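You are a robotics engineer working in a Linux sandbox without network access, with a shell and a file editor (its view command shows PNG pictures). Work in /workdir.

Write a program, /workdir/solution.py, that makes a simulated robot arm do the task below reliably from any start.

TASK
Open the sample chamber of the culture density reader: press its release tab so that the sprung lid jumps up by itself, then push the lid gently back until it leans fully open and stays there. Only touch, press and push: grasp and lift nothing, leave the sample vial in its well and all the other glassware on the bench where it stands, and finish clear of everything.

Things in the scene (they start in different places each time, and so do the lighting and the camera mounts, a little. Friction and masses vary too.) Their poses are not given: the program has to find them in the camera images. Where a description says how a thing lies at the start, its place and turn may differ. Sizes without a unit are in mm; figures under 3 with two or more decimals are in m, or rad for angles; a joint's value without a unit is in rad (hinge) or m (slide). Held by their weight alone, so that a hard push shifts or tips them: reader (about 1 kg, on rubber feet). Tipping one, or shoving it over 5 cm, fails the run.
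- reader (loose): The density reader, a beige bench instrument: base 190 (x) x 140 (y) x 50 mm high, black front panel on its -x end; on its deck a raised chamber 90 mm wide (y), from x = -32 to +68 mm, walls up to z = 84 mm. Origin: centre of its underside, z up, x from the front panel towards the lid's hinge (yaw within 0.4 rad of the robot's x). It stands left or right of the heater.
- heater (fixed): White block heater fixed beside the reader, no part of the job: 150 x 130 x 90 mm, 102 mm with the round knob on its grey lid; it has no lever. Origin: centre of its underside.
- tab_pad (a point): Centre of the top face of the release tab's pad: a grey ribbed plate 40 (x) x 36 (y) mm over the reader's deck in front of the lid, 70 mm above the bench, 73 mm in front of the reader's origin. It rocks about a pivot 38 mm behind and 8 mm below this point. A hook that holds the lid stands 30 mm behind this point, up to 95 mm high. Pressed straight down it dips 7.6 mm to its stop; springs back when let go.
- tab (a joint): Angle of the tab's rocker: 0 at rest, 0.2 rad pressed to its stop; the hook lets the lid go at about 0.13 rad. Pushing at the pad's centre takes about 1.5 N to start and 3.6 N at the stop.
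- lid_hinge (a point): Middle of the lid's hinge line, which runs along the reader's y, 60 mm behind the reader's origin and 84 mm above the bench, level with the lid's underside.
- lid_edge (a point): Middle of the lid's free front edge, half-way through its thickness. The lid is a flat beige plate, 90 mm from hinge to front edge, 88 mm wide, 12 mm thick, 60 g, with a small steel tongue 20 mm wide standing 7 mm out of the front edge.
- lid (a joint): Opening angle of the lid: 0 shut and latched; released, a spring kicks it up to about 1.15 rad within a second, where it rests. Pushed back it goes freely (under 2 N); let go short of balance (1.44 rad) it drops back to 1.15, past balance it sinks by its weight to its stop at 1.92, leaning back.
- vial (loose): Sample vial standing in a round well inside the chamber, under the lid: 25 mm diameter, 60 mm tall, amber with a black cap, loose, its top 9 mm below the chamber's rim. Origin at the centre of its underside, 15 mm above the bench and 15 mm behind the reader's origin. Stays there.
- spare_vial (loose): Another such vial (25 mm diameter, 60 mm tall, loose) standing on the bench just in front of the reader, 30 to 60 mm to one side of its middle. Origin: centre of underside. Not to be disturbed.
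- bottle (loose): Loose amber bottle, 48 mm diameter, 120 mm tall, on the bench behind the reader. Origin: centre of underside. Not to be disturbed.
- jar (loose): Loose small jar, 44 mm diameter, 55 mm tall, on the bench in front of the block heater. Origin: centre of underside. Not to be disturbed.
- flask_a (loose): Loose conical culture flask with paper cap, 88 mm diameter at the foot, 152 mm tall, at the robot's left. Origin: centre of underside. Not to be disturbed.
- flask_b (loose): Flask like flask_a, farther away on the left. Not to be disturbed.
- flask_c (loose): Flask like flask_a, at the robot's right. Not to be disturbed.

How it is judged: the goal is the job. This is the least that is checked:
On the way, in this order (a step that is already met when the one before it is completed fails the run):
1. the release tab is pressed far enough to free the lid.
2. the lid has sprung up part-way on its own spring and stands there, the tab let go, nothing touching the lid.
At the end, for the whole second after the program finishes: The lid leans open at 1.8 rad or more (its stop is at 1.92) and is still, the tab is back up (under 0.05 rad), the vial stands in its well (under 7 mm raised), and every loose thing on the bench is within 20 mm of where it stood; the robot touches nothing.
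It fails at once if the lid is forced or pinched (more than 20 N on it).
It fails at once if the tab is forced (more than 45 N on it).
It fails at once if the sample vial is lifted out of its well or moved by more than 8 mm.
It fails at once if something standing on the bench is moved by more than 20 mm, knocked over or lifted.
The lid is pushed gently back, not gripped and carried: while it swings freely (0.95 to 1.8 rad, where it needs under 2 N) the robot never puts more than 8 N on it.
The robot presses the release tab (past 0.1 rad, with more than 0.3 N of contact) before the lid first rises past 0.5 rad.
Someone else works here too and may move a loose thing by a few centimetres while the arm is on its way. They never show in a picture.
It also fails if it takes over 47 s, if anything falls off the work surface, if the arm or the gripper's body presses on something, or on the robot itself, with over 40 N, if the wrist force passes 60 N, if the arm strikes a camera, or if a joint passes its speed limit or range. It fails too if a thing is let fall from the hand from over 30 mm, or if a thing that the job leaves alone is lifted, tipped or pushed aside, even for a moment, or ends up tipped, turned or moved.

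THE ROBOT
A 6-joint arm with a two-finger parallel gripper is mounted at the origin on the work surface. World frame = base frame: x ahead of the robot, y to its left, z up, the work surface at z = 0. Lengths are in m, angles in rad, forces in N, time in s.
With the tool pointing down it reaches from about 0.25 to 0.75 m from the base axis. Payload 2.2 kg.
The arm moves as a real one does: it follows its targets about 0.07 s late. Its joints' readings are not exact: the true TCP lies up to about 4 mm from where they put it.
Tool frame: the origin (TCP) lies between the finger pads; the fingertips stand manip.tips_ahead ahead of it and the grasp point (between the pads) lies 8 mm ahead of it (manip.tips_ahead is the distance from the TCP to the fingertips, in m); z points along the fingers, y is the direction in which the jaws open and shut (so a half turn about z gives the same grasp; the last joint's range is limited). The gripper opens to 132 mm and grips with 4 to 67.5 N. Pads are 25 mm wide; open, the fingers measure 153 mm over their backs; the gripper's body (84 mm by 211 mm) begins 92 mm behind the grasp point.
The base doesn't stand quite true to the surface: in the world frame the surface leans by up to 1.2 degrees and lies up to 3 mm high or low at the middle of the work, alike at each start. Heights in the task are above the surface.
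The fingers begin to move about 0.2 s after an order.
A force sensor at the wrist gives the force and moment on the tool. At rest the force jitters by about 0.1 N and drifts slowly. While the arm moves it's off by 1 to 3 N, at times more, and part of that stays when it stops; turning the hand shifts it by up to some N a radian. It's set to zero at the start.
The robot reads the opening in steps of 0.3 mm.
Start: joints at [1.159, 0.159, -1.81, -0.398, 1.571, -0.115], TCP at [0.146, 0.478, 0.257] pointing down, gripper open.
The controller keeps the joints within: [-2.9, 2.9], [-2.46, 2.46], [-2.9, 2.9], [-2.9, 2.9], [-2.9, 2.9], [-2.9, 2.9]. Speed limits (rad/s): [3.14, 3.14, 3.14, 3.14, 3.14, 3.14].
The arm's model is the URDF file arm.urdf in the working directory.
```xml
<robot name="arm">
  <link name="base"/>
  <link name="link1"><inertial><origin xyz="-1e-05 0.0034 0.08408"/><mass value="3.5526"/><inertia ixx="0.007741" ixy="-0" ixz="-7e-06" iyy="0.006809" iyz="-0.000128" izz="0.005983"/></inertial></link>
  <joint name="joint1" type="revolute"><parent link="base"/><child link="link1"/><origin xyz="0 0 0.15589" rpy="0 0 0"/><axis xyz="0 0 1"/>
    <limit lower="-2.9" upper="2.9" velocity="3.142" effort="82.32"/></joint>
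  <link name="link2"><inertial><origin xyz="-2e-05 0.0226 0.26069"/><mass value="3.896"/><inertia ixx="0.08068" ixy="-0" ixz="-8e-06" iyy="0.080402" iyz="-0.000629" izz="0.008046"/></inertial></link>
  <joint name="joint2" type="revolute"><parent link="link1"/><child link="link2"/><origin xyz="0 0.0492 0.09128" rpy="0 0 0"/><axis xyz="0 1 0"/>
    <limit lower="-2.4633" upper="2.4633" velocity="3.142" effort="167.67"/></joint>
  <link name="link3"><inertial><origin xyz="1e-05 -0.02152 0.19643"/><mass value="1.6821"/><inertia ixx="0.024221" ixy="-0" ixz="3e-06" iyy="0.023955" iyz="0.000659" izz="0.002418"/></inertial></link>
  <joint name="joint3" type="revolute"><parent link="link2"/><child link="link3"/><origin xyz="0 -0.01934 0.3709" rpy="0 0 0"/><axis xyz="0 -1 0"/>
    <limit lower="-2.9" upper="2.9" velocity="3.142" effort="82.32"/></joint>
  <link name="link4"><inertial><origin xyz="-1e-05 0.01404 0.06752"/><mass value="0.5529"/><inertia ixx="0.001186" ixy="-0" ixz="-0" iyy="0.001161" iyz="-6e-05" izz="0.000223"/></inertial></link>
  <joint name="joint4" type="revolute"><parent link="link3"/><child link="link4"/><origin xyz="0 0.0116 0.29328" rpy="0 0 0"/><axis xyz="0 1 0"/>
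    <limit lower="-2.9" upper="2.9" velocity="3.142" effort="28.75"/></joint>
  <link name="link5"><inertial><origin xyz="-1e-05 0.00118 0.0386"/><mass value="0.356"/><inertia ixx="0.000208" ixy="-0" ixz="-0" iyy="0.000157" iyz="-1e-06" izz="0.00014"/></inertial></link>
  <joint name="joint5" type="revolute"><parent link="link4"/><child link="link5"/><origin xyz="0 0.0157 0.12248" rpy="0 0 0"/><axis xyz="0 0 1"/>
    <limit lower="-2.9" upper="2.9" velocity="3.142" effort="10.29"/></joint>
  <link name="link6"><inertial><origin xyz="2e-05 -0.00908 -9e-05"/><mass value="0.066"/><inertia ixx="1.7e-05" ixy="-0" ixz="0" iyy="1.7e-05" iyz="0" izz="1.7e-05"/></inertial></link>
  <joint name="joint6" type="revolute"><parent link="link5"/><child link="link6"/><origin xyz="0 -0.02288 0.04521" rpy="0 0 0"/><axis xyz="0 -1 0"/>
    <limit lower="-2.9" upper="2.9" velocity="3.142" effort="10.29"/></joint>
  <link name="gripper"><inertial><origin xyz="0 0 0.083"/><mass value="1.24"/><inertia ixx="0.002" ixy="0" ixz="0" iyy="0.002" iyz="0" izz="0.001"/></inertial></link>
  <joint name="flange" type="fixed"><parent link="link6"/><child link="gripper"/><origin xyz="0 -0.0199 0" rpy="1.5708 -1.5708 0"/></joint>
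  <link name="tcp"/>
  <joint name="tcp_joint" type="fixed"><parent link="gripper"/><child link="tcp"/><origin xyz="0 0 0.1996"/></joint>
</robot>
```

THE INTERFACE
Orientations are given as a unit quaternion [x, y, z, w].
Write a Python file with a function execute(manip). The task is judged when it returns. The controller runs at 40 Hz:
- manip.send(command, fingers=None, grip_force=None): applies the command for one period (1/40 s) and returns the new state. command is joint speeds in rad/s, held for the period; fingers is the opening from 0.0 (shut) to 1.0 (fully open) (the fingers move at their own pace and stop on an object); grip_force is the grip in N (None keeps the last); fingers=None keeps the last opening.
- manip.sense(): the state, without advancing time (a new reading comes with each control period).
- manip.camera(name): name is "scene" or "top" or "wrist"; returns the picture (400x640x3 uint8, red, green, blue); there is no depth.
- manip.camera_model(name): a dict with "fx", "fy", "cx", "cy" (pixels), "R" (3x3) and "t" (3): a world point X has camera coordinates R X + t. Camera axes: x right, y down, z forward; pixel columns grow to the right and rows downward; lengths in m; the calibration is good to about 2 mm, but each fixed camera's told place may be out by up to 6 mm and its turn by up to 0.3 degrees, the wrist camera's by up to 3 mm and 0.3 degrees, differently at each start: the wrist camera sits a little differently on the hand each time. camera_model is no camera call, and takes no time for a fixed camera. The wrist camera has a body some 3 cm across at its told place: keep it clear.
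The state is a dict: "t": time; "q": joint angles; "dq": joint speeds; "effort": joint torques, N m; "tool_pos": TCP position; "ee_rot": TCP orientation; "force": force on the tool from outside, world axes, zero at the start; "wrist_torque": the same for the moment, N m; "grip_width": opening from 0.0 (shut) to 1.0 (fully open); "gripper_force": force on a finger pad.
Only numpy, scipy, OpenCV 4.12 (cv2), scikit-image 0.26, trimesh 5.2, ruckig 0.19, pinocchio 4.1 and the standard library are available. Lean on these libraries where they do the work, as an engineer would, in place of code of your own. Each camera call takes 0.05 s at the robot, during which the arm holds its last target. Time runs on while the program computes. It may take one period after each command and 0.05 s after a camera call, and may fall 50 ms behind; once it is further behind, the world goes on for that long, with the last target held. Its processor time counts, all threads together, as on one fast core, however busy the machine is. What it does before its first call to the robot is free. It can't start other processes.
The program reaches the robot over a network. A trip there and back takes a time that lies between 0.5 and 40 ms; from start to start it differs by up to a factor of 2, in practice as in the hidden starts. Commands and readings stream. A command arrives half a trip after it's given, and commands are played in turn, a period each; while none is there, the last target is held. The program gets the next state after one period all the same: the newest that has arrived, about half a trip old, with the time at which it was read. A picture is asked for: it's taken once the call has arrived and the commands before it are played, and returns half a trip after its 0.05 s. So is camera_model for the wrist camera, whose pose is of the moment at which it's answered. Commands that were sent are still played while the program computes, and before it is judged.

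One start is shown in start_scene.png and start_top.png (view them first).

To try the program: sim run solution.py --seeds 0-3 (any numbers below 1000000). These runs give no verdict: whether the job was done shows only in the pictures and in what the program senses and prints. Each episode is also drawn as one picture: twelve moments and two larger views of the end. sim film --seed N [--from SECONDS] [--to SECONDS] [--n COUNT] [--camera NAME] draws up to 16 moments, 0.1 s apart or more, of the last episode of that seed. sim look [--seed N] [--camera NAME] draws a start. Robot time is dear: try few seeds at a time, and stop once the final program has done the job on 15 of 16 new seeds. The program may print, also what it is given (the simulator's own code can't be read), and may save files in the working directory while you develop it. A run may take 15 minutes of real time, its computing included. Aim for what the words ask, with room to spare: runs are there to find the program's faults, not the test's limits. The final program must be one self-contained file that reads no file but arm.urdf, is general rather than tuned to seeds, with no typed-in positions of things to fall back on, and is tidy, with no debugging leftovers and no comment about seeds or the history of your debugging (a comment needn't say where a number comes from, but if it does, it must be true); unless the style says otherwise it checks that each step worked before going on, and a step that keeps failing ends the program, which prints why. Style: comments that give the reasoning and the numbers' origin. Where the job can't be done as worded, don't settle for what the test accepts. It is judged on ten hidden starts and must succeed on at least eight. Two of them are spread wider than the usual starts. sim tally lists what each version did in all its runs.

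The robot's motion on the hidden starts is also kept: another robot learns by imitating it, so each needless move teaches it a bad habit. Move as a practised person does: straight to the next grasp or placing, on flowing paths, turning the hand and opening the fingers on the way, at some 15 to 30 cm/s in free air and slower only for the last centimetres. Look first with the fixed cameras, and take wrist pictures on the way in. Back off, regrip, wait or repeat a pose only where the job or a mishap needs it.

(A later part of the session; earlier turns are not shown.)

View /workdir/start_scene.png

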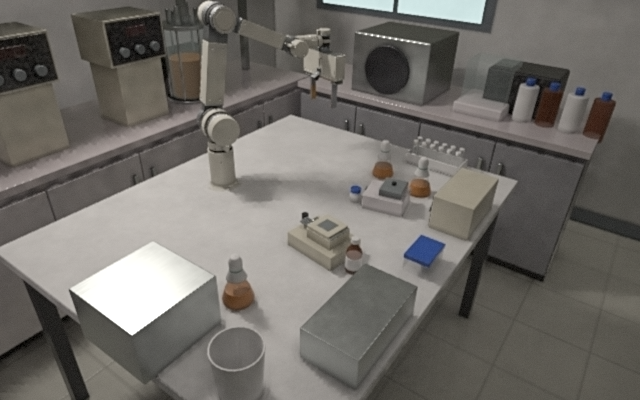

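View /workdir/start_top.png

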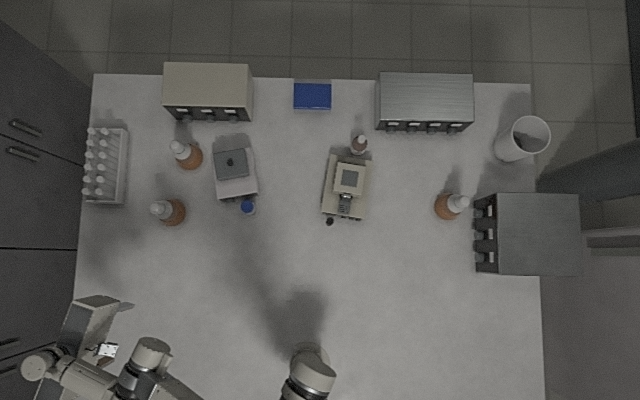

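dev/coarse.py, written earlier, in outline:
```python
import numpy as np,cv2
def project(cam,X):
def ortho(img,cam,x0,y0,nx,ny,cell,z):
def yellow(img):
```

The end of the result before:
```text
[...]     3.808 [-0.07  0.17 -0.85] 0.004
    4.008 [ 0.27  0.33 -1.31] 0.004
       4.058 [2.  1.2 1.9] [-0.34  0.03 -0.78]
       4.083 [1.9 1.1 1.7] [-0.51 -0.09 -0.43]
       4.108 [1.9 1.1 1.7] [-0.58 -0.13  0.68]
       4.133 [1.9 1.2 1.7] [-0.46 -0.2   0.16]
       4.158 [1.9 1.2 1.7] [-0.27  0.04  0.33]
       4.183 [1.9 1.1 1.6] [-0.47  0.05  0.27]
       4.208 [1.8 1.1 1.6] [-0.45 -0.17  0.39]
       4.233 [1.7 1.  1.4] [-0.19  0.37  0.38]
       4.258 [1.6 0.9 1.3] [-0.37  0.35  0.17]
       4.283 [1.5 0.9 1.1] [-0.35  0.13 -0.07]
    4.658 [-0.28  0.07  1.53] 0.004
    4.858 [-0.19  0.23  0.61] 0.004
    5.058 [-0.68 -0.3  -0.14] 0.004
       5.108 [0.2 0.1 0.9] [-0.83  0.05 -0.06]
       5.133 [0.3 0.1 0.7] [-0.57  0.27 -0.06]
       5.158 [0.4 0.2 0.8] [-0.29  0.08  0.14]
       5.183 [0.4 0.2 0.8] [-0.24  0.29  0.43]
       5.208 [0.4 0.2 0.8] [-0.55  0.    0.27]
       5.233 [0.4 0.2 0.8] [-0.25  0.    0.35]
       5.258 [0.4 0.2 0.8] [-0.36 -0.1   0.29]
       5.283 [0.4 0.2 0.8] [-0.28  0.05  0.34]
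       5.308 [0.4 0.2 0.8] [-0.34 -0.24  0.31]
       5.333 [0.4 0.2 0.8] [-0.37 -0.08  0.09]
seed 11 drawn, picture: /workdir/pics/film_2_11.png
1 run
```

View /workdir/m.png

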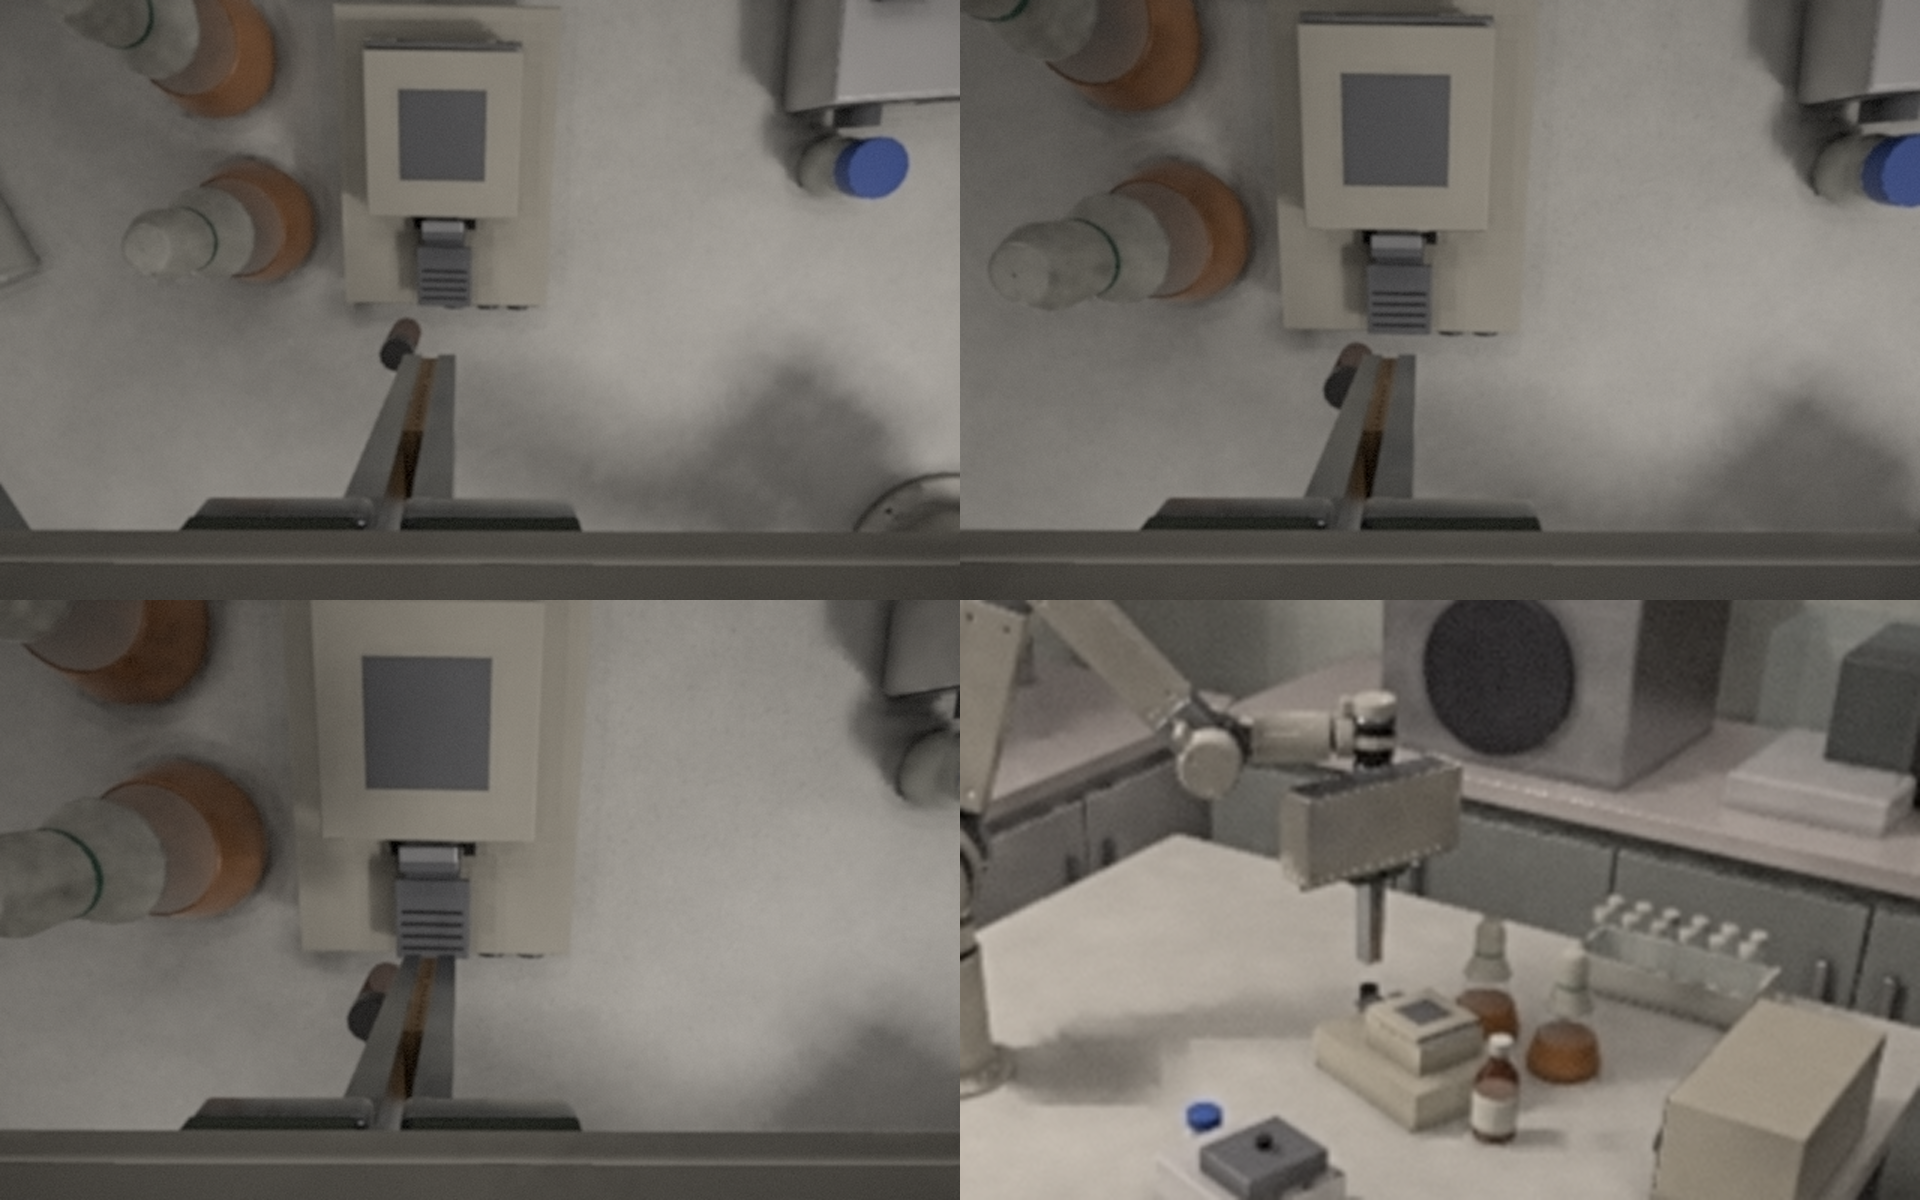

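```bash
cd /workdir; cat > dev/b.py <<'E'
import sys;sys.path.insert(0,'dev')
from coarse import *
import pickle
from scipy.ndimage import map_coordinates,gaussian_filter1d
from scipy.signal import find_peaks
r,L=pickle.load(open('dev/p1.pkl','rb'));c,s=np.cos(r[2]),np.sin(r[2]);V=[]
for d in L[1:]:
  im,cam=d['wrist'];row=[]
  for z in(.096,.07):
    u,v=np.meshgrid(np.arange(-120,100,.25)/1e3,np.arange(-80,80,.25)/1e3)
    P=project(cam,np.stack([r[0]+c*u-s*v,r[1]+s*u+c*v,z+0*u],-1)).astype(np.float32)
    o=cv2.remap(im,P[...,0],P[...,1],cv2.INTER_CUBIC);row.append(o[...,::-1]);g=o.astype(float).mean(2)
    def pk(p,a):
        e=abs(gaussian_filter1d(p,3,order=1));return (find_peaks(e,height=.5)[0]*.25+a)
    print(z,'u',pk(g[290:350].mean(0),-120),'\n  u side',pk(g[440:460].mean(0),-120),'\n  v',pk((g[:,500:580] if z>.08 else g[:,160:220]).mean(1),-80))
  V.append(np.hstack(row))
cv2.imwrite('m.png',np.vstack(V[1:]))
E
python dev/b.py
```

View /workdir/m.png

```text
0.096 u [-113.75  -83.5   -78.25  -75.75  -73.    -70.25  -67.25  -64.75  -61.75
  -59.25  -46.75  -41.25  -36.75  -31.    -28.     -7.25   41.75   61.5
   63.75   65.75   71.     76.75   83.75   86.25] 
  u side [-103.25  -97.25  -93.5   -79.25  -27.     61.75   64.25   71.     77.
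   86.25] 
  v [-63.   -43.25 -23.75  25.25  43.75]
0.07 u [-90.75 -85.   -82.25 -79.   -76.25 -73.25 -70.25 -67.   -64.25 -51.
 -44.75 -40.   -33.75 -30.5   -8.25  44.75  66.    68.5   70.75  76.25
  82.75  90.    93.  ] 
  u side [-113.5  -108.75  -98.5   -85.5   -78.5   -52.5   -39.25  -29.75   66.5
   69.     73.     76.     82.75   90.5    93.  ] 
  v [-66.25 -29.5  -20.5  -15.5  -12.75  16.25  24.25  31.75  66.5 ]
0.096 u [-92.   -80.5  -76.75 -74.5  -71.5  -69.   -66.   -63.5  -60.5  -58.25
 -45.75 -41.   -36.75 -30.75 -28.    -7.5   41.5   61.    63.    64.75
  66.75  71.25] 
  u side [-119.   -101.    -94.75  -79.75  -77.5   -27.5    61.5    63.5    65.
   67.     71.25] 
  v [-61.25 -53.5  -42.75 -23.5   25.5   43.75]
0.07 u [-101.    -89.    -84.75  -82.25  -79.    -76.25  -73.    -70.5   -67.
  -64.5   -50.5   -45.5   -40.75  -34.25  -31.     -8.75   45.25   66.75
   68.75   70.75   73.     78.  ] 
  u side [-118.5  -107.5  -100.    -96.75  -95.5   -85.5   -75.5   -50.5   -40.
  -30.5    67.     69.25   71.     73.     78.  ] 
  v [-64.5  -29.   -20.25 -15.25  16.5   18.75  24.25  32.5   65.5 ]
0.096 u [-88.5  -77.75 -75.25 -73.   -70.   -67.75 -64.75 -62.25 -59.25 -57.
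 -45.   -41.   -36.5  -30.5  -27.75  -7.5   41.75  60.75] 
  u side [-118.    -98.5   -93.    -91.25  -85.75  -75.25   60.75] 
  v [-59.75 -52.   -42.25 -23.25  25.75  43.75]
0.07 u [-103.25  -99.25  -87.25  -84.5   -82.25  -78.75  -76.25  -72.75  -70.25
  -66.75  -64.25  -50.5   -46.    -41.25  -34.5   -31.5    -8.75   46.
   67.5 ] 
  u side [-118.75 -109.5  -106.5  -104.25  -97.5   -93.75  -84.75  -74.25  -40.
  -30.75   -8.5    46.5    67.5 ] 
  v [-63.5  -27.5  -19.25 -15.   -12.    17.    23.5   32.25  65.    68.25]
```

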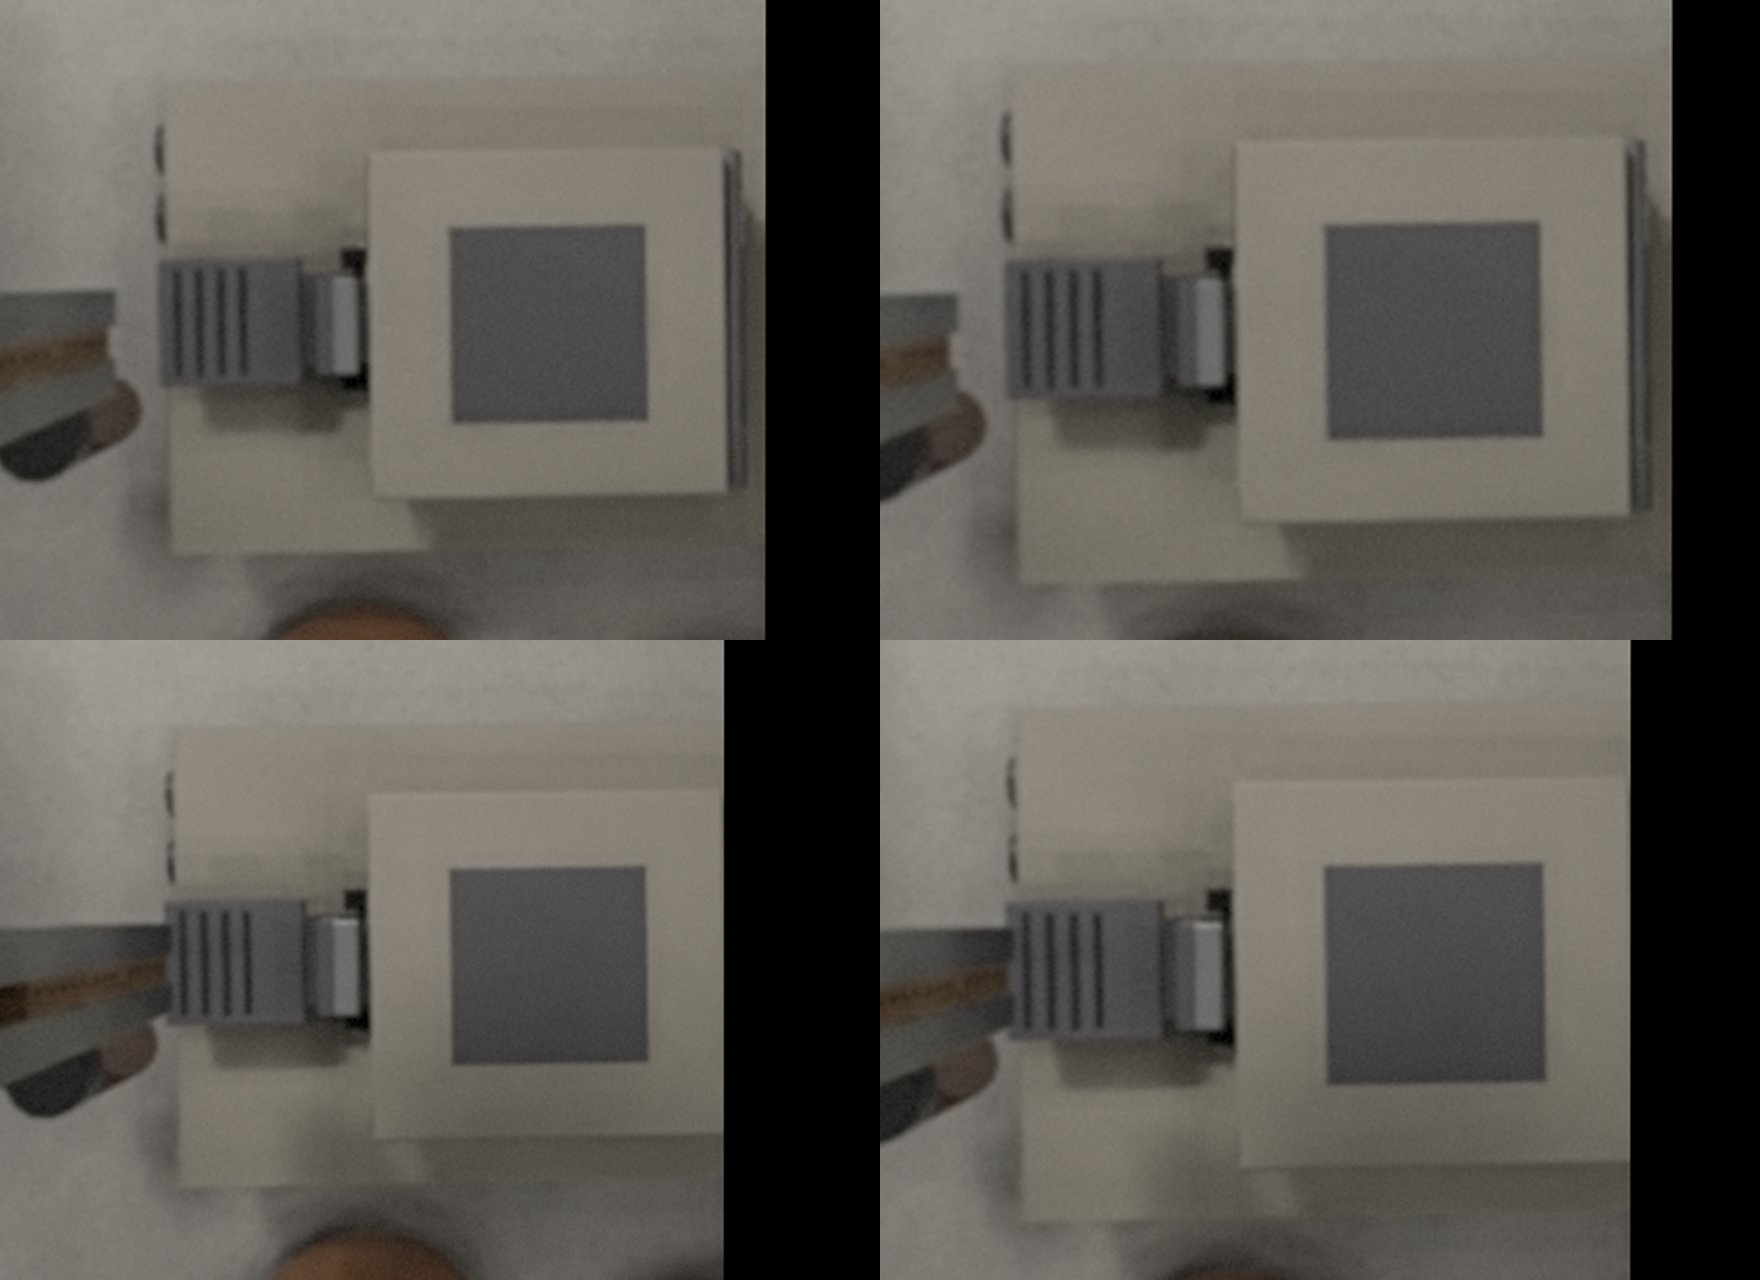

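```bash
cd /workdir; cat > dev/core.py <<'E'
import cv2
import numpy as np
import pinocchio as pin
import ruckig
from scipy.interpolate import BPoly
from scipy.ndimage import gaussian_filter1d
from scipy.optimize import least_squares
from scipy.spatial.transform import Rotation

DT = 1 / 40
MM = 1e-3

# The reader in its own frame (x towards the hinge, z up), from the task's description.
BASE_HALF_X, BASE_HALF_Y, DECK_Z = 95 * MM, 70 * MM, 50 * MM
PAD_X, PAD_Z, PAD_HALF_X, PAD_HALF_Y = -73 * MM, 70 * MM, 20 * MM, 18 * MM
PAD_TRAVEL = 7.6 * MM
HINGE_X, HINGE_Z = 60 * MM, 84 * MM
LID_LENGTH, LID_HALF_Y, LID_THICK = 90 * MM, 44 * MM, 12 * MM
LID_TOP_Z = HINGE_Z + LID_THICK
LID_FRONT_X = HINGE_X - LID_LENGTH
# The grey square label in the middle of the lid, measured in wrist pictures against the lid.
LABEL_X, LABEL_HALF = HINGE_X - LID_LENGTH / 2, 25 * MM

FINGER_HALF = 12.5 * MM  # half the pads' given width: the fingers' reach along the tool's x


class Failure(Exception):
    """A step cannot be completed; the message says why."""


# ---------------------------------------------------------------------------- seeing

def to_world(reader, points):
    """Reader-frame points in the world; a reader pose is (x, y, z, yaw)."""
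    c, s = np.cos(reader[3]), np.sin(reader[3])
    return np.asarray(points) @ np.array([[c, s, 0], [-s, c, 0], [0, 0, 1]]) + reader[:3]


class View:
    """A picture together with the model of the camera that took it."""

    def __init__(self, manip, name):
        self.image = manip.camera(name).astype(np.float32)
        m = manip.camera_model(name)
        intrinsics = np.array([[m["fx"], 0, m["cx"]], [0, m["fy"], m["cy"]], [0, 0, 1]])
        self.matrix = intrinsics @ np.column_stack([m["R"], m["t"]])

    def project(self, points):
        p = points @ self.matrix[:, :3].T + self.matrix[:, 3]
        return p[..., :2] / p[..., 2:]

    def shows(self, pixels):
        rows, columns = self.image.shape[:2]
        return np.all((pixels >= 0) & (pixels <= [columns - 1, rows - 1]), axis=-1)

    def colours(self, pixels):
        """Interpolated colours at an array of pixels; outside the picture, the border's."""
        flat = pixels.reshape(len(pixels), -1, 2).astype(np.float32)
        rgb = cv2.remap(self.image, flat, None, cv2.INTER_LINEAR, borderMode=cv2.BORDER_REPLICATE)
        return rgb.reshape(*pixels.shape[:-1], 3)


def tints(rgb):
    """Yellowness and redness. As ratios they hardly change in shadow; +20 calms dark pixels."""
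    red, green, blue = np.moveaxis(rgb, -1, 0)
    return (green - blue) / (green + 20), (red - green) / (green + 20)


def beige_pattern(x, y):
    """The shut reader from above: 1 where beige, 0 on the bench, less on the blue-grey parts."""
    body = (abs(x) < BASE_HALF_X) & (abs(y) < BASE_HALF_Y)
    label = (abs(x - LABEL_X) < LABEL_HALF) & (abs(y) < LABEL_HALF)
    tab = body & (x < LID_FRONT_X) & (abs(y) < PAD_HALF_Y)
    return np.where(label | tab, -0.5, body).astype(np.float32)


def match_reader(view, low, high, yaws, height, cell, patch_x, patch_half):
    """Search for the reader's colour pattern in the view, rectified on a level plane.

    The reader's origin is sought between the world (x, y) corners low and high. The template
    is a square of half-size patch_half about the point patch_x on the reader's centre line.
    Returns the pose and its correlation.
    """
    n = round(patch_half / cell)
    border = n * cell + abs(patch_x)
    xs, ys = (np.arange(a - border, b + border, cell) for a, b in zip(low, high))
    plane = np.stack(np.broadcast_arrays(xs, ys[:, None], height), axis=-1)
    yellow, red = tints(cv2.GaussianBlur(view.colours(view.project(plane)), (0, 0), 0.8))
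    # The medians take out the light's colour. The orange flasks are yellower than the reader
    # and can stand right beside it, so whatever is clearly red is blanked.
    beige = np.clip(yellow - np.median(yellow), -0.12, 0.12)
    beige[cv2.dilate(red - np.median(red), np.ones((5, 5))) > 0.12] = 0

    dx, dy = np.meshgrid(*[np.arange(-n, n + 1) * cell] * 2)
    best, best_score = None, -np.inf
    for yaw in yaws:
        c, s = np.cos(yaw), np.sin(yaw)
        template = beige_pattern(c * dx + s * dy + patch_x, c * dy - s * dx)
        template = cv2.GaussianBlur(template, (0, 0), 1)
        _, score, _, (i, j) = cv2.minMaxLoc(
            cv2.matchTemplate(beige, template, cv2.TM_CCOEFF_NORMED))
        if score > best_score:
            best = np.array([xs[i + n] - c * patch_x, ys[j + n] - s * patch_x, 0, yaw])
            best_score = score
    return best, best_score


def edge_pieces(lines, pieces=4, samples=6):
    """Points along straight edges, grouped in short pieces: shape (piece, sample, 3)."""
    along = np.linspace(0.08, 0.92, pieces * samples)[:, None]  # corners are blurred: left out
    points = [(1 - along) * a + along * b for a, b in np.array(lines)]
    return np.reshape(points, (-1, samples, 3))


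def edge_profiles(view, pixels, offsets):
    """Colours across edge pieces (pixels: piece, sample, 2), averaged along each piece.

    Returns the profiles (piece, offset, 3), the pieces' normals, and which are in the picture.
    """
    tangent = pixels[:, -1] - pixels[:, 0]
    normal = tangent[:, ::-1] * [1, -1] / np.linalg.norm(tangent, axis=1, keepdims=True)
    grid = pixels[:, :, None] + offsets[:, None] * normal[:, None, None]
    return view.colours(grid).mean(axis=1), normal, view.shows(grid).all(axis=(1, 2))


def outline(front, back, half_y, z):
    """A level rectangle's edges: left, right, front, back."""
    a, b = (front, half_y, z), (back, half_y, z)
    c, d = (back, -half_y, z), (front, -half_y, z)
    return [(a, b), (c, d), (d, a), (b, c)]


# The edges that show clearly from above the tab while the lid is shut.
SHUT_EDGES = edge_pieces(
    outline(LABEL_X - LABEL_HALF, LABEL_X + LABEL_HALF, LABEL_HALF, LID_TOP_Z)
    + outline(LID_FRONT_X, HINGE_X, LID_HALF_Y, LID_TOP_Z)[:3]
    + outline(PAD_X - PAD_HALF_X, PAD_X + PAD_HALF_X, PAD_HALF_Y, PAD_Z)[:2]
    + outline(-BASE_HALF_X, HINGE_X, BASE_HALF_Y, DECK_Z)[:3])


def fit_edges(view, reader, edges):
    """Refine the reader's pose on its edges. Returns it and the share of edges that agree."""
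    for reach in (7, 4, 3):  # pixels searched to each side, fewer as the fit closes in
        offsets = np.arange(-reach, reach + 0.1, 0.25)
        pixels = view.project(to_world(reader, edges))
        profiles, normal, shown = edge_profiles(view, pixels, offsets)
        slope = np.linalg.norm(gaussian_filter1d(profiles, 3, axis=1, order=1), axis=2) / 0.25
        seen = shown & (slope.max(axis=1) > 2)  # levels per pixel: above the pictures' noise
        if seen.sum() < len(edges) / 3:
            return reader, 0.0
        middle, normal = edges[seen].mean(axis=1), normal[seen]
        found = pixels[seen].mean(axis=1) + normal * offsets[slope[seen].argmax(axis=1), None]

        def misses(pose):
            return np.sum((view.project(to_world(pose, middle)) - found) * normal, axis=1)

        fit = least_squares(misses, reader, loss="cauchy", f_scale=reach / 5,
                            x_scale=[MM, MM, MM, 0.01], max_nfev=12)
        reader = fit.x
    return reader, np.sum(abs(fit.fun) < 1.5) / shown.sum()


# ---------------------------------------------------------------------------- moving

class Arm:
    """Moves the shut fingers, pointing down. A pose is the fingertips' (x, y, z) and a yaw."""

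    ACCELERATION, JERK = 0.9, 7.0  # m/s^2, m/s^3: up to full speed in under half a second

    def __init__(self, manip):
        self.model = pin.buildModelFromUrdf("arm.urdf")
        self.data = self.model.createData()
        self.tcp = self.model.getFrameId("tcp")
        self.manip = manip
        self.state = manip.sense()
        self.q = np.array(self.state["q"])
        tool_x = Rotation.from_quat(self.state["ee_rot"]).apply([1, 0, 0])
        self.pose = np.r_[self.tips(), np.arctan2(tool_x[1], tool_x[0])]
        self.speed = 0.0
        self.forces = [self.state["force"]]

    def tips(self):
        """Where the fingertips are read to be; self.pose is where they are sent."""
        return self.state["tool_pos"] - np.array([0, 0, self.manip.tips_ahead])

    def force(self, periods):
        return np.mean(self.forces[-periods:], axis=0)

    def step(self, pose):
        """Send the joints to a nearby pose in one period."""
        c, s = np.cos(pose[3]), np.sin(pose[3])
        rotation = np.array([[c, s, 0], [s, -c, 0], [0, 0, -1]])
        position = pose[:3] + [0, 0, self.manip.tips_ahead]
        q = self.q
        for _ in range(3):  # Newton steps
            jacobian = pin.computeFrameJacobian(self.model, self.data, q, self.tcp,
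                                                pin.LOCAL_WORLD_ALIGNED)
            now = pin.updateFramePlacement(self.model, self.data, self.tcp)
            error = np.r_[position - now.translation, pin.log3(rotation @ now.rotation.T)]
            q = q + np.linalg.solve(jacobian, error)
        speeds = (q - self.q) / DT
        if (np.any(abs(speeds) > 0.8 * self.model.velocityLimit)
                or np.any(abs(q) > self.model.upperPositionLimit - 0.05)):
            raise Failure("the path leaves the arm's reach")
        self.state = self.manip.send(speeds, fingers=0.0)
        self.q, self.pose = q, pose
        self.forces.append(self.state["force"])

    def move(self, poses, speed, end_speed=0.0, max_force=15.0):
        """Follow the Bezier curve from here with these control poses; the last is the goal.

        With an end speed the next move flows on from this one. Returns False, having stopped,
        if the force on the hand changes by more than max_force.
        """
        control = np.array([self.pose, *poses])
        curve = BPoly(control[:, None], [0, 1])
        u = np.linspace(0, 1, 400)
        # A radian of turn counts as 0.1 m, the half-width of the gripper's body.
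        steps = np.linalg.norm(np.diff(curve(u), axis=0) * [1, 1, 1, 0.1], axis=1)
        distance = np.r_[0, np.cumsum(steps)]

        plan, timing = ruckig.InputParameter(1), ruckig.Trajectory(1)
        plan.current_position, plan.current_velocity = [0.0], [self.speed]
        plan.target_position, plan.target_velocity = [distance[-1]], [end_speed]
        plan.max_velocity = [speed]
        plan.max_acceleration, plan.max_jerk = [self.ACCELERATION], [self.JERK]
        ruckig.Ruckig(1).calculate(plan, timing)

        offset = self.force(8)  # the sensor's offset wanders, so only the change counts
        periods = max(1, round(timing.duration / DT))
        for t in np.linspace(0, timing.duration, periods + 1)[1:]:
            self.step(curve(np.interp(timing.at_time(t)[0][0], distance, u)))
            if np.linalg.norm(self.force(2) - offset) > max_force:
                self.speed = 0.0
                return False
        self.speed = end_speed
        return True

    def wait_until(self, time):
        while self.state["t"] < time:
            self.step(self.pose)


def over(reader, x, z):
    """The hand's pose on the reader's centre line, with the wrist camera on the hinge's side."""
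    return np.r_[to_world(reader, [x, 0, z]), reader[3]]
E
cat dev/core.py - > dev/p2.py <<'E'
import pickle,time
def execute(m):
    np.set_printoptions(precision=4,suppress=True)
    cv2.setNumThreads(1)
    arm=Arm(m);L={}
    def V(k,c='wrist'):
        v=View(m,c);L[k]=(v.image.astype(np.uint8),v.matrix,m.sense()['t']);return v
    r,s=match_reader(V('top','top'),(.3,-.45),(.75,.45),np.arange(-.6,.61,.06),.07,.003,0,.135);print(r,s)
    g=over(r,-.078,.13);a=g.copy();a[2]=arm.pose[2]
    arm.move([a,g],.3)
    v=V('shut');t=time.process_time()
    r,s=match_reader(v,r[:2]-.06,r[:2]+.06,r[3]+np.arange(-.3,.31,.05),.096,.002,-.01,.045);print(r,s)
    r,s=fit_edges(v,r,SHUT_EDGES);print(r,s,time.process_time()-t)
    if s>.6:
        log=[];st=arm.step
        def step(p):
            st(p);c,sn=np.cos(r[3]),np.sin(r[3]);R=np.array([[c,sn,0],[-sn,c,0],[0,0,1]])
            log.append('%.3f %s %s %s'%(arm.state['t'],(R@(p[:3]-r[:3])*1e3).round(1),(R@(arm.tips()-r[:3])*1e3).round(1),(R@arm.state['force']).round(1)))
        arm.step=step
        arm.move([over(r,-.078,.105),over(r,-.078,.078)],.15,.02)
        print(arm.move([over(r,-.078,.05)],.02,0,7))
        arm.move([over(r,-.078,.14),over(r,-.055,.155)],.2,max_force=40)
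        for i in range(6):
            V('up%d'%i);arm.wait_until(arm.state['t']+.2)
        V('ups','scene');V('upt','top')
        arm.move([over(r,-.002,.155)],.15,.05)
        print(arm.move([over(r,.06,.155)],.05,0,6))
        arm.move([over(r,.03,.165),over(r,.025,.215)],.2)
        for i in range(4):
            V('end%d'%i);arm.wait_until(arm.state['t']+.2)
        V('ends','scene');V('endt','top')
        print('\n'.join(log[15:85]+log[85::3]))
    pickle.dump((r,L),open('dev/p2.pkl','wb'))
E
sim run dev/p2.py --seeds 1; python -c "
import cv2,numpy as np,pickle
r,L=pickle.load(open('dev/p2.pkl','rb'));print({k:v[2] for k,v in L.items()})
z=lambda k:cv2.resize(L[k][0][:280,160:480,::-1] if k[-1]!='s' else L[k][0][160:300,200:360,::-1],(640,560),interpolation=cv2.INTER_CUBIC)
cv2.imwrite('m.png',np.vstack([np.hstack([z(k) for k in r]) for r in[['shut','up0','up5'],['end0','end3','ends']]]))"
```

View /workdir/m.png

```text
seed 1: ran (11.91 s)
  peaks (forces smoothed over 0.04 s; joint_speed as a share of its limit): {'wrist_N': 6.58, 'joint_speed': 0.31}
  printed:
    [ 0.528 -0.285  0.     0.36 ] 0.8672701120376587
    [ 0.5314 -0.2975  0.      0.36  ] 0.9605371356010437
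    [ 0.5314 -0.2973 -0.0069  0.3598] 0.9791666666666666 0.009902529999999965
    False
    True
    3.933 [-77.8   2.1 101.1] [-77.    3.5 113.1] [-1.3  0.6 -1.5]
    3.958 [-77.9   1.5  97.4] [-77.2   2.7 109.2] [-1.2  0.5 -1.4]
    3.983 [-77.9   1.   93.8] [-77.3   2.  105.4] [-0.8  0.8 -0.4]
    4.008 [-77.9   0.7  90.5] [-77.5   1.3 101.6] [-0.7  0.9 -0.9]
    4.033 [-78.    0.4  87.4] [-77.5   0.7  97.8] [-0.2  1.  -0.7]
    4.058 [-78.    0.2  84.8] [-77.7   0.3  94.2] [ 0.3  0.2 -0.3]
    4.083 [-78.    0.1  82.7] [-77.8  -0.   90.7] [-0.3  0.  -0.6]
    4.108 [-78.    0.   81.1] [-77.9  -0.2  87.5] [ 0.4 -0.  -0.9]
    4.133 [-78.   0.  80.] [-78.   -0.2  84.6] [-0.2  0.1 -0.8]
    4.158 [-78.    0.   79.1] [-78.1  -0.1  82.2] [-0.2  0.2 -0.7]
    4.183 [-78.    0.   78.5] [-78.2   0.   80.4] [-0.5 -0.  -1.1]
    4.208 [-78.   0.  78.] [-78.3   0.1  79.1] [-0.3 -0.1 -1.3]
    4.233 [-78.    0.   77.5] [-78.2   0.   78.3] [-0.4 -0.1 -1. ]
    4.258 [-78.  -0.  77.] [-78.2  -0.1  77.9] [-0.5 -0.1 -0.5]
    4.283 [-78.    0.   76.5] [-78.   -0.3  77.8] [-0.4  0.6 -0.4]
    4.308 [-78.   0.  76.] [-77.9  -0.6  77.7] [-0.2  0.1 -0.1]
    4.333 [-78.    0.   75.5] [-77.8  -0.8  77.6] [-0.5  0.4  0.4]
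    4.358 [-78.   0.  75.] [-77.7  -1.   77.5] [-0.3  0.5  0.3]
    4.383 [-78.    0.   74.5] [-77.6  -1.1  77.3] [-0.4  0.6  0.2]
    4.408 [-78.  -0.  74.] [-77.6  -1.1  76.9] [-0.7  0.5  0.5]
    4.433 [-78.    0.   73.5] [-77.6  -1.1  76.4] [-0.6  0.1  0.1]
    4.458 [-78.   0.  73.] [-77.6  -1.1  75.9] [-0.6  0.1  0.2]
    4.483 [-78.    0.   72.5] [-77.7  -1.   75.4] [-0.5  0.2  0.1]
    4.508 [-78.   0.  72.] [-77.7  -1.   74.8] [-0.3  0.1 -0. ]
    4.533 [-78.    0.   71.5] [-77.7  -0.9  74.2] [-0.2  0.3 -0.1]
    4.558 [-78.   0.  71.] [-77.7  -0.9  73.6] [-0.1  0.3  0.1]
    4.583 [-78.    0.   70.5] [-77.8  -0.9  73. ] [-0.2  0.1  0.4]
    4.608 [-78.   0.  70.] [-77.8  -0.8  72.5] [-0.3  0.2  0.3]
    4.633 [-78.    0.   69.5] [-77.8  -0.8  71.9] [0.1 0.1 0.1]
    4.658 [-78.   0.  69.] [-77.8  -0.8  71.4] [-1.   0.3  1.2]
    4.683 [-78.    0.   68.5] [-77.9  -0.8  70.9] [-2.4  1.1  1.9]
    4.708 [-78.   0.  68.] [-77.9  -0.8  70.4] [-3.2  0.5  2.5]
    4.733 [-78.    0.   67.5] [-77.9  -0.8  69.9] [-3.6  0.9  2.9]
    4.758 [-78.   0.  67.] [-77.9  -0.8  69.4] [-4.   0.8  3.4]
    4.783 [-78.   -0.   66.5] [-78.   -0.8  68.9] [-4.3  1.3  3.3]
    4.808 [-78.   0.  66.] [-78.1  -0.8  68.4] [-4.6  1.4  3.8]
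    4.833 [-78.    0.   65.5] [-78.1  -0.8  67.9] [-5.   1.4  4.1]
    4.858 [-78.   0.  65.] [-78.2  -0.8  67.3] [-5.2  1.3  4.2]
    4.883 [-78.   0.  65.] [-78.2  -0.8  66.8] [-5.4  0.9  4.1]
    4.908 [-78.    0.   65.1] [-78.2  -0.8  66.3] [-6.   1.   3.9]
    4.933 [-78.    0.   65.5] [-78.2  -0.8  65.9] [-5.9  0.5  3.6]
    4.958 [-78.   -0.   66.2] [-78.3  -0.8  65.7] [-5.9 -0.   3.4]
    4.983 [-78.   -0.   67.3] [-78.2  -0.8  65.7] [-6.3  0.   4.3]
    5.008 [-78.   0.  69.] [-78.2  -0.8  65.7] [-5.9  0.4  3.9]
    5.033 [-78.   -0.   71.2] [-78.2  -0.8  65.7] [-5.7  0.1  4. ]
    5.058 [-77.9  -0.   74. ] [-78.3  -0.6  65.8] [-3.7 -2.5  2.7]
    5.083 [-77.8   0.   77.4] [-78.4  -0.2  66.4] [-0.  -3.4  2.5]
    5.108 [-77.7   0.   81.3] [-78.7   0.7  67.4] [ 1.4 -1.6  0.9]
    5.133 [-77.5   0.   85.7] [-79.2   1.6  69.1] [ 0.8 -1.   0.2]
    5.158 [-77.2  -0.   90.4] [-79.6   2.4  71.5] [-0.3 -0.4 -0.8]
    5.183 [-76.9   0.   95.3] [-80.    2.9  74.7] [-0.7  0.5 -1. ]
    5.208 [-76.4  -0.  100.3] [-80.1   3.2  78.6] [-0.1  0.8 -1.6]
    5.233 [-75.8   0.  105.3] [-80.1   3.2  83.1] [ 0.2  1.8 -1.6]
    5.258 [-75.2   0.  110.2] [-79.9   2.8  88.1] [-0.4  1.3 -2.3]
    5.283 [-74.4  -0.  115.2] [-79.6   2.3  93.4] [-1.1  0.1 -1. ]
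    5.308 [-73.4   0.  120.1] [-79.3   1.7  98.8] [-0.9  0.6 -0.1]
    5.333 [-72.2   0.  125. ] [-79.    1.1 104.2] [-1.5  0.  -0. ]
    5.358 [-70.9   0.  129.9] [-78.4   0.6 109.4] [-1.3 -1.   0.1]
    5.383 [-69.3  -0.  134.5] [-77.7   0.2 114.6] [-1.5 -0.4 -0.9]
    5.408 [-67.5   0.  138.9] [-76.7  -0.1 119.7] [-1.8 -0.1 -0.9]
    5.433 [-65.6   0.  142.8] [-75.5  -0.4 124.5] [-0.9 -0.2 -0.8]
    5.458 [-63.6   0.  146.1] [-73.9  -0.6 129.3] [-0.8  0.2  0.3]
    5.483 [-61.6   0.  148.9] [-72.2  -0.9 133.7] [-0.8  0.7  0.7]
    5.508 [-59.8  -0.  151. ] [-70.2  -1.1 137.9] [-0.5  0.2  1.1]
    5.533 [-58.2  -0.  152.6] [-68.1  -1.4 141.5] [0.2 0.1 1.6]
    5.558 [-56.9  -0.  153.6] [-66.   -1.7 144.6] [ 0.8 -0.4  1.8]
    5.583 [-56.    0.  154.3] [-64.1  -2.  147. ] [0.3 0.2 1.2]
    5.608 [-55.4   0.  154.7] [-62.3  -2.1 148.7] [0.1 0.5 0.8]
    5.633 [-55.1   0.  154.9] [-60.9  -2.  149.9] [0.6 0.4 1. ]
    5.658 [-55.   0. 155.] [-59.7  -1.9 150.7] [0.3 0.1 0.5]
    5.683 [-55.   0. 155.] [-58.9  -1.7 151.2] [0.2 0.4 0.2]
    5.833 [-55.   0. 155.] [-57.2  -0.3 152.1] [-0.4  0.1  0. ]
    5.983 [-55.   0. 155.] [-55.7  -0.5 154.4] [-1.3  0.3  0. ]
    6.058 [-55.   0. 155.] [-55.3  -0.5 155.1] [-0.4  0.   0.1]
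    6.208 [-55.   0. 155.] [-54.9  -0.4 155.5] [-0.6  0.4  0.1]
    6.283 [-55.   0. 155.] [-54.8  -0.4 155.7] [-0.7  0.5 -0.4]
    6.433 [-55.   0. 155.] [-54.7  -0.4 155.8] [-0.5  0.7  0. ]
    6.508 [-55.   0. 155.] [-54.7  -0.4 155.9] [-0.5  0.3 -0.1]
    6.658 [-55.   0. 155.] [-54.7  -0.5 155.9] [-0.8  0.5 -0.2]
    6.808 [-55.   0. 155.] [-54.7  -0.5 155.9] [-0.4  0.6 -0.2]
    6.883 [-55.   0. 155.] [-54.7  -0.5 155.9] [-0.6  0.7 -0.1]
    7.083 [-55.   0. 155.] [-54.7  -0.5 155.9] [-0.6  0.5  0.2]
    7.158 [-53.8  -0.  155. ] [-54.7  -0.5 155.9] [-0.6  0.7 -0.6]
    7.233 [-48.7   0.  155. ] [-53.5  -0.5 156.8] [-1.5 -0.2 -1.1]
    7.308 [-39.2   0.  155. ] [-48.2  -0.9 159.6] [-2.3  0.2  0.8]
    7.383 [-27.9  -0.  155. ] [-38.2  -1.5 160.9] [-1.7  0.1  0.4]
    7.458 [-16.8  -0.  155. ] [-26.5  -1.4 160.6] [-0.1 -0.2  1. ]
    7.533 [ -8.3   0.  155. ] [-15.2  -1.2 160.3] [-0.1  0.1 -0.6]
    7.608 [ -3.3  -0.  155. ] [ -6.4  -1.1 160.1] [ 0.3  0.4 -0.4]
    7.683 [  0.5   0.  155. ] [ -1.4  -0.8 159.1] [-0.2 -0.6  0.5]
    7.758 [  4.2   0.  155. ] [  1.8  -0.4 157.9] [-0.5 -0.5  0.8]
    7.833 [  8.  -0. 155.] [  5.1  -0.4 157.1] [-1.   0.8  0.3]
    7.908 [ 11.7   0.  155. ] [  8.7  -0.5 156.8] [-0.7  0.   0.2]
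    7.983 [ 15.5   0.  155. ] [ 12.4  -0.6 156.6] [-0.9  0.   1.1]
    8.058 [ 19.2  -0.  155. ] [ 16.1  -0.7 156.4] [-1.1  1.4  0.5]
    8.133 [ 23.  -0. 155.] [ 19.9  -0.6 156.2] [-0.3  0.4  0.4]
    8.208 [ 26.7  -0.  155. ] [ 23.7  -0.5 156.1] [-0.5  0.8 -0.4]
    8.283 [ 30.5  -0.  155. ] [ 27.5  -0.5 156.1] [-1.2  0.5  0.6]
    8.358 [ 34.2  -0.  155. ] [ 31.2  -0.5 156. ] [-1.1  0.   0.1]
    8.433 [ 38.  -0. 155.] [ 35.   -0.4 156. ] [-0.4  0.5 -0.1]
    8.508 [ 41.7   0.  155. ] [ 38.8  -0.4 156. ] [-0.6  0.1  0.2]
    8.583 [ 45.5  -0.  155. ] [ 42.5  -0.4 156. ] [-0.5  0.6 -0.2]
    8.658 [ 49.2  -0.  155. ] [ 46.3  -0.4 156. ] [-0.9  0.4 -0.2]
    8.733 [ 53.  -0. 155.] [ 50.   -0.4 156. ] [-0.2 -0.  -0.4]
    8.808 [ 56.7  -0.  155. ] [ 53.8  -0.4 155.9] [-0.3  0.1  0. ]
    8.883 [ 59.5  -0.  155. ] [ 57.5  -0.4 155.9] [-0.7 -0.  -0.1]
    8.958 [ 60.  -0. 155.] [ 60.3  -0.4 155.9] [-0.2  0.6 -0.3]
    9.033 [ 59.5  -0.  155.2] [ 60.9  -0.4 155.9] [-0.3  0.3 -0.5]
    9.108 [ 56.4  -0.  156.4] [ 60.9  -0.4 155.9] [-0.4  0.  -0.3]
    9.183 [ 49.3  -0.  160.4] [ 60.    0.4 155.8] [ 1.7  0.4 -0.5]
    9.258 [ 40.3   0.  169.1] [ 53.5   1.8 158.4] [ 1.   0.7 -1. ]
    9.333 [ 32.9  -0.  181.7] [ 43.5   2.5 166.7] [-1.   0.1 -1.2]
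    9.408 [ 28.3  -0.  195.3] [ 35.4   2.4 179.8] [-0.7  0.3  0.5]
    9.483 [ 26.1  -0.  206.4] [ 29.6   3.6 191.8] [-1.2  0.8 -0.7]
    9.558 [ 25.2   0.  212.8] [ 27.6   3.3 203.6] [-0.1  0.6  1.4]
    9.633 [ 25.   -0.  214.9] [ 27.2   2.5 211.3] [-0.8  0.2  1.1]
    9.783 [ 25.  -0. 215.] [ 26.3   1.6 213.9] [-0.6  0.2  0.1]
    9.858 [ 25.  -0. 215.] [ 25.8   1.2 213.9] [-0.6  0.3  0. ]
    10.008 [ 25.  -0. 215.] [ 25.3   0.4 214.2] [-0.5  0.2 -0.1]
    10.083 [ 25.  -0. 215.] [ 25.3   0.  214.8] [ 0.1 -0.1  0. ]
    10.233 [ 25.  -0. 215.] [ 25.3  -0.2 215.8] [-0.2 -0.   0.2]
    10.383 [ 25.  -0. 215.] [ 25.3  -0.3 216. ] [-0.1 -0.  -0.1]
    10.458 [ 25.  -0. 215.] [ 25.3  -0.3 216. ] [-0.2  0.2 -0.1]
seed 1 drawn, picture: /workdir/pics/film_3_1.png
1 run
{'top': 0.0583, 'shut': 3.5333, 'up0': 5.7583, 'up1': 5.9583, 'up2': 6.1583, 'up3': 6.3833, 'up4': 6.5833, 'up5': 6.7833, 'ups': 7.0, 'upt': 7.0583, 'end0': 9.7583, 'end1': 9.9583, 'end2': 10.1583, 'end3': 10.3583, 'ends': 10.55, 'endt': 10.6083}
```

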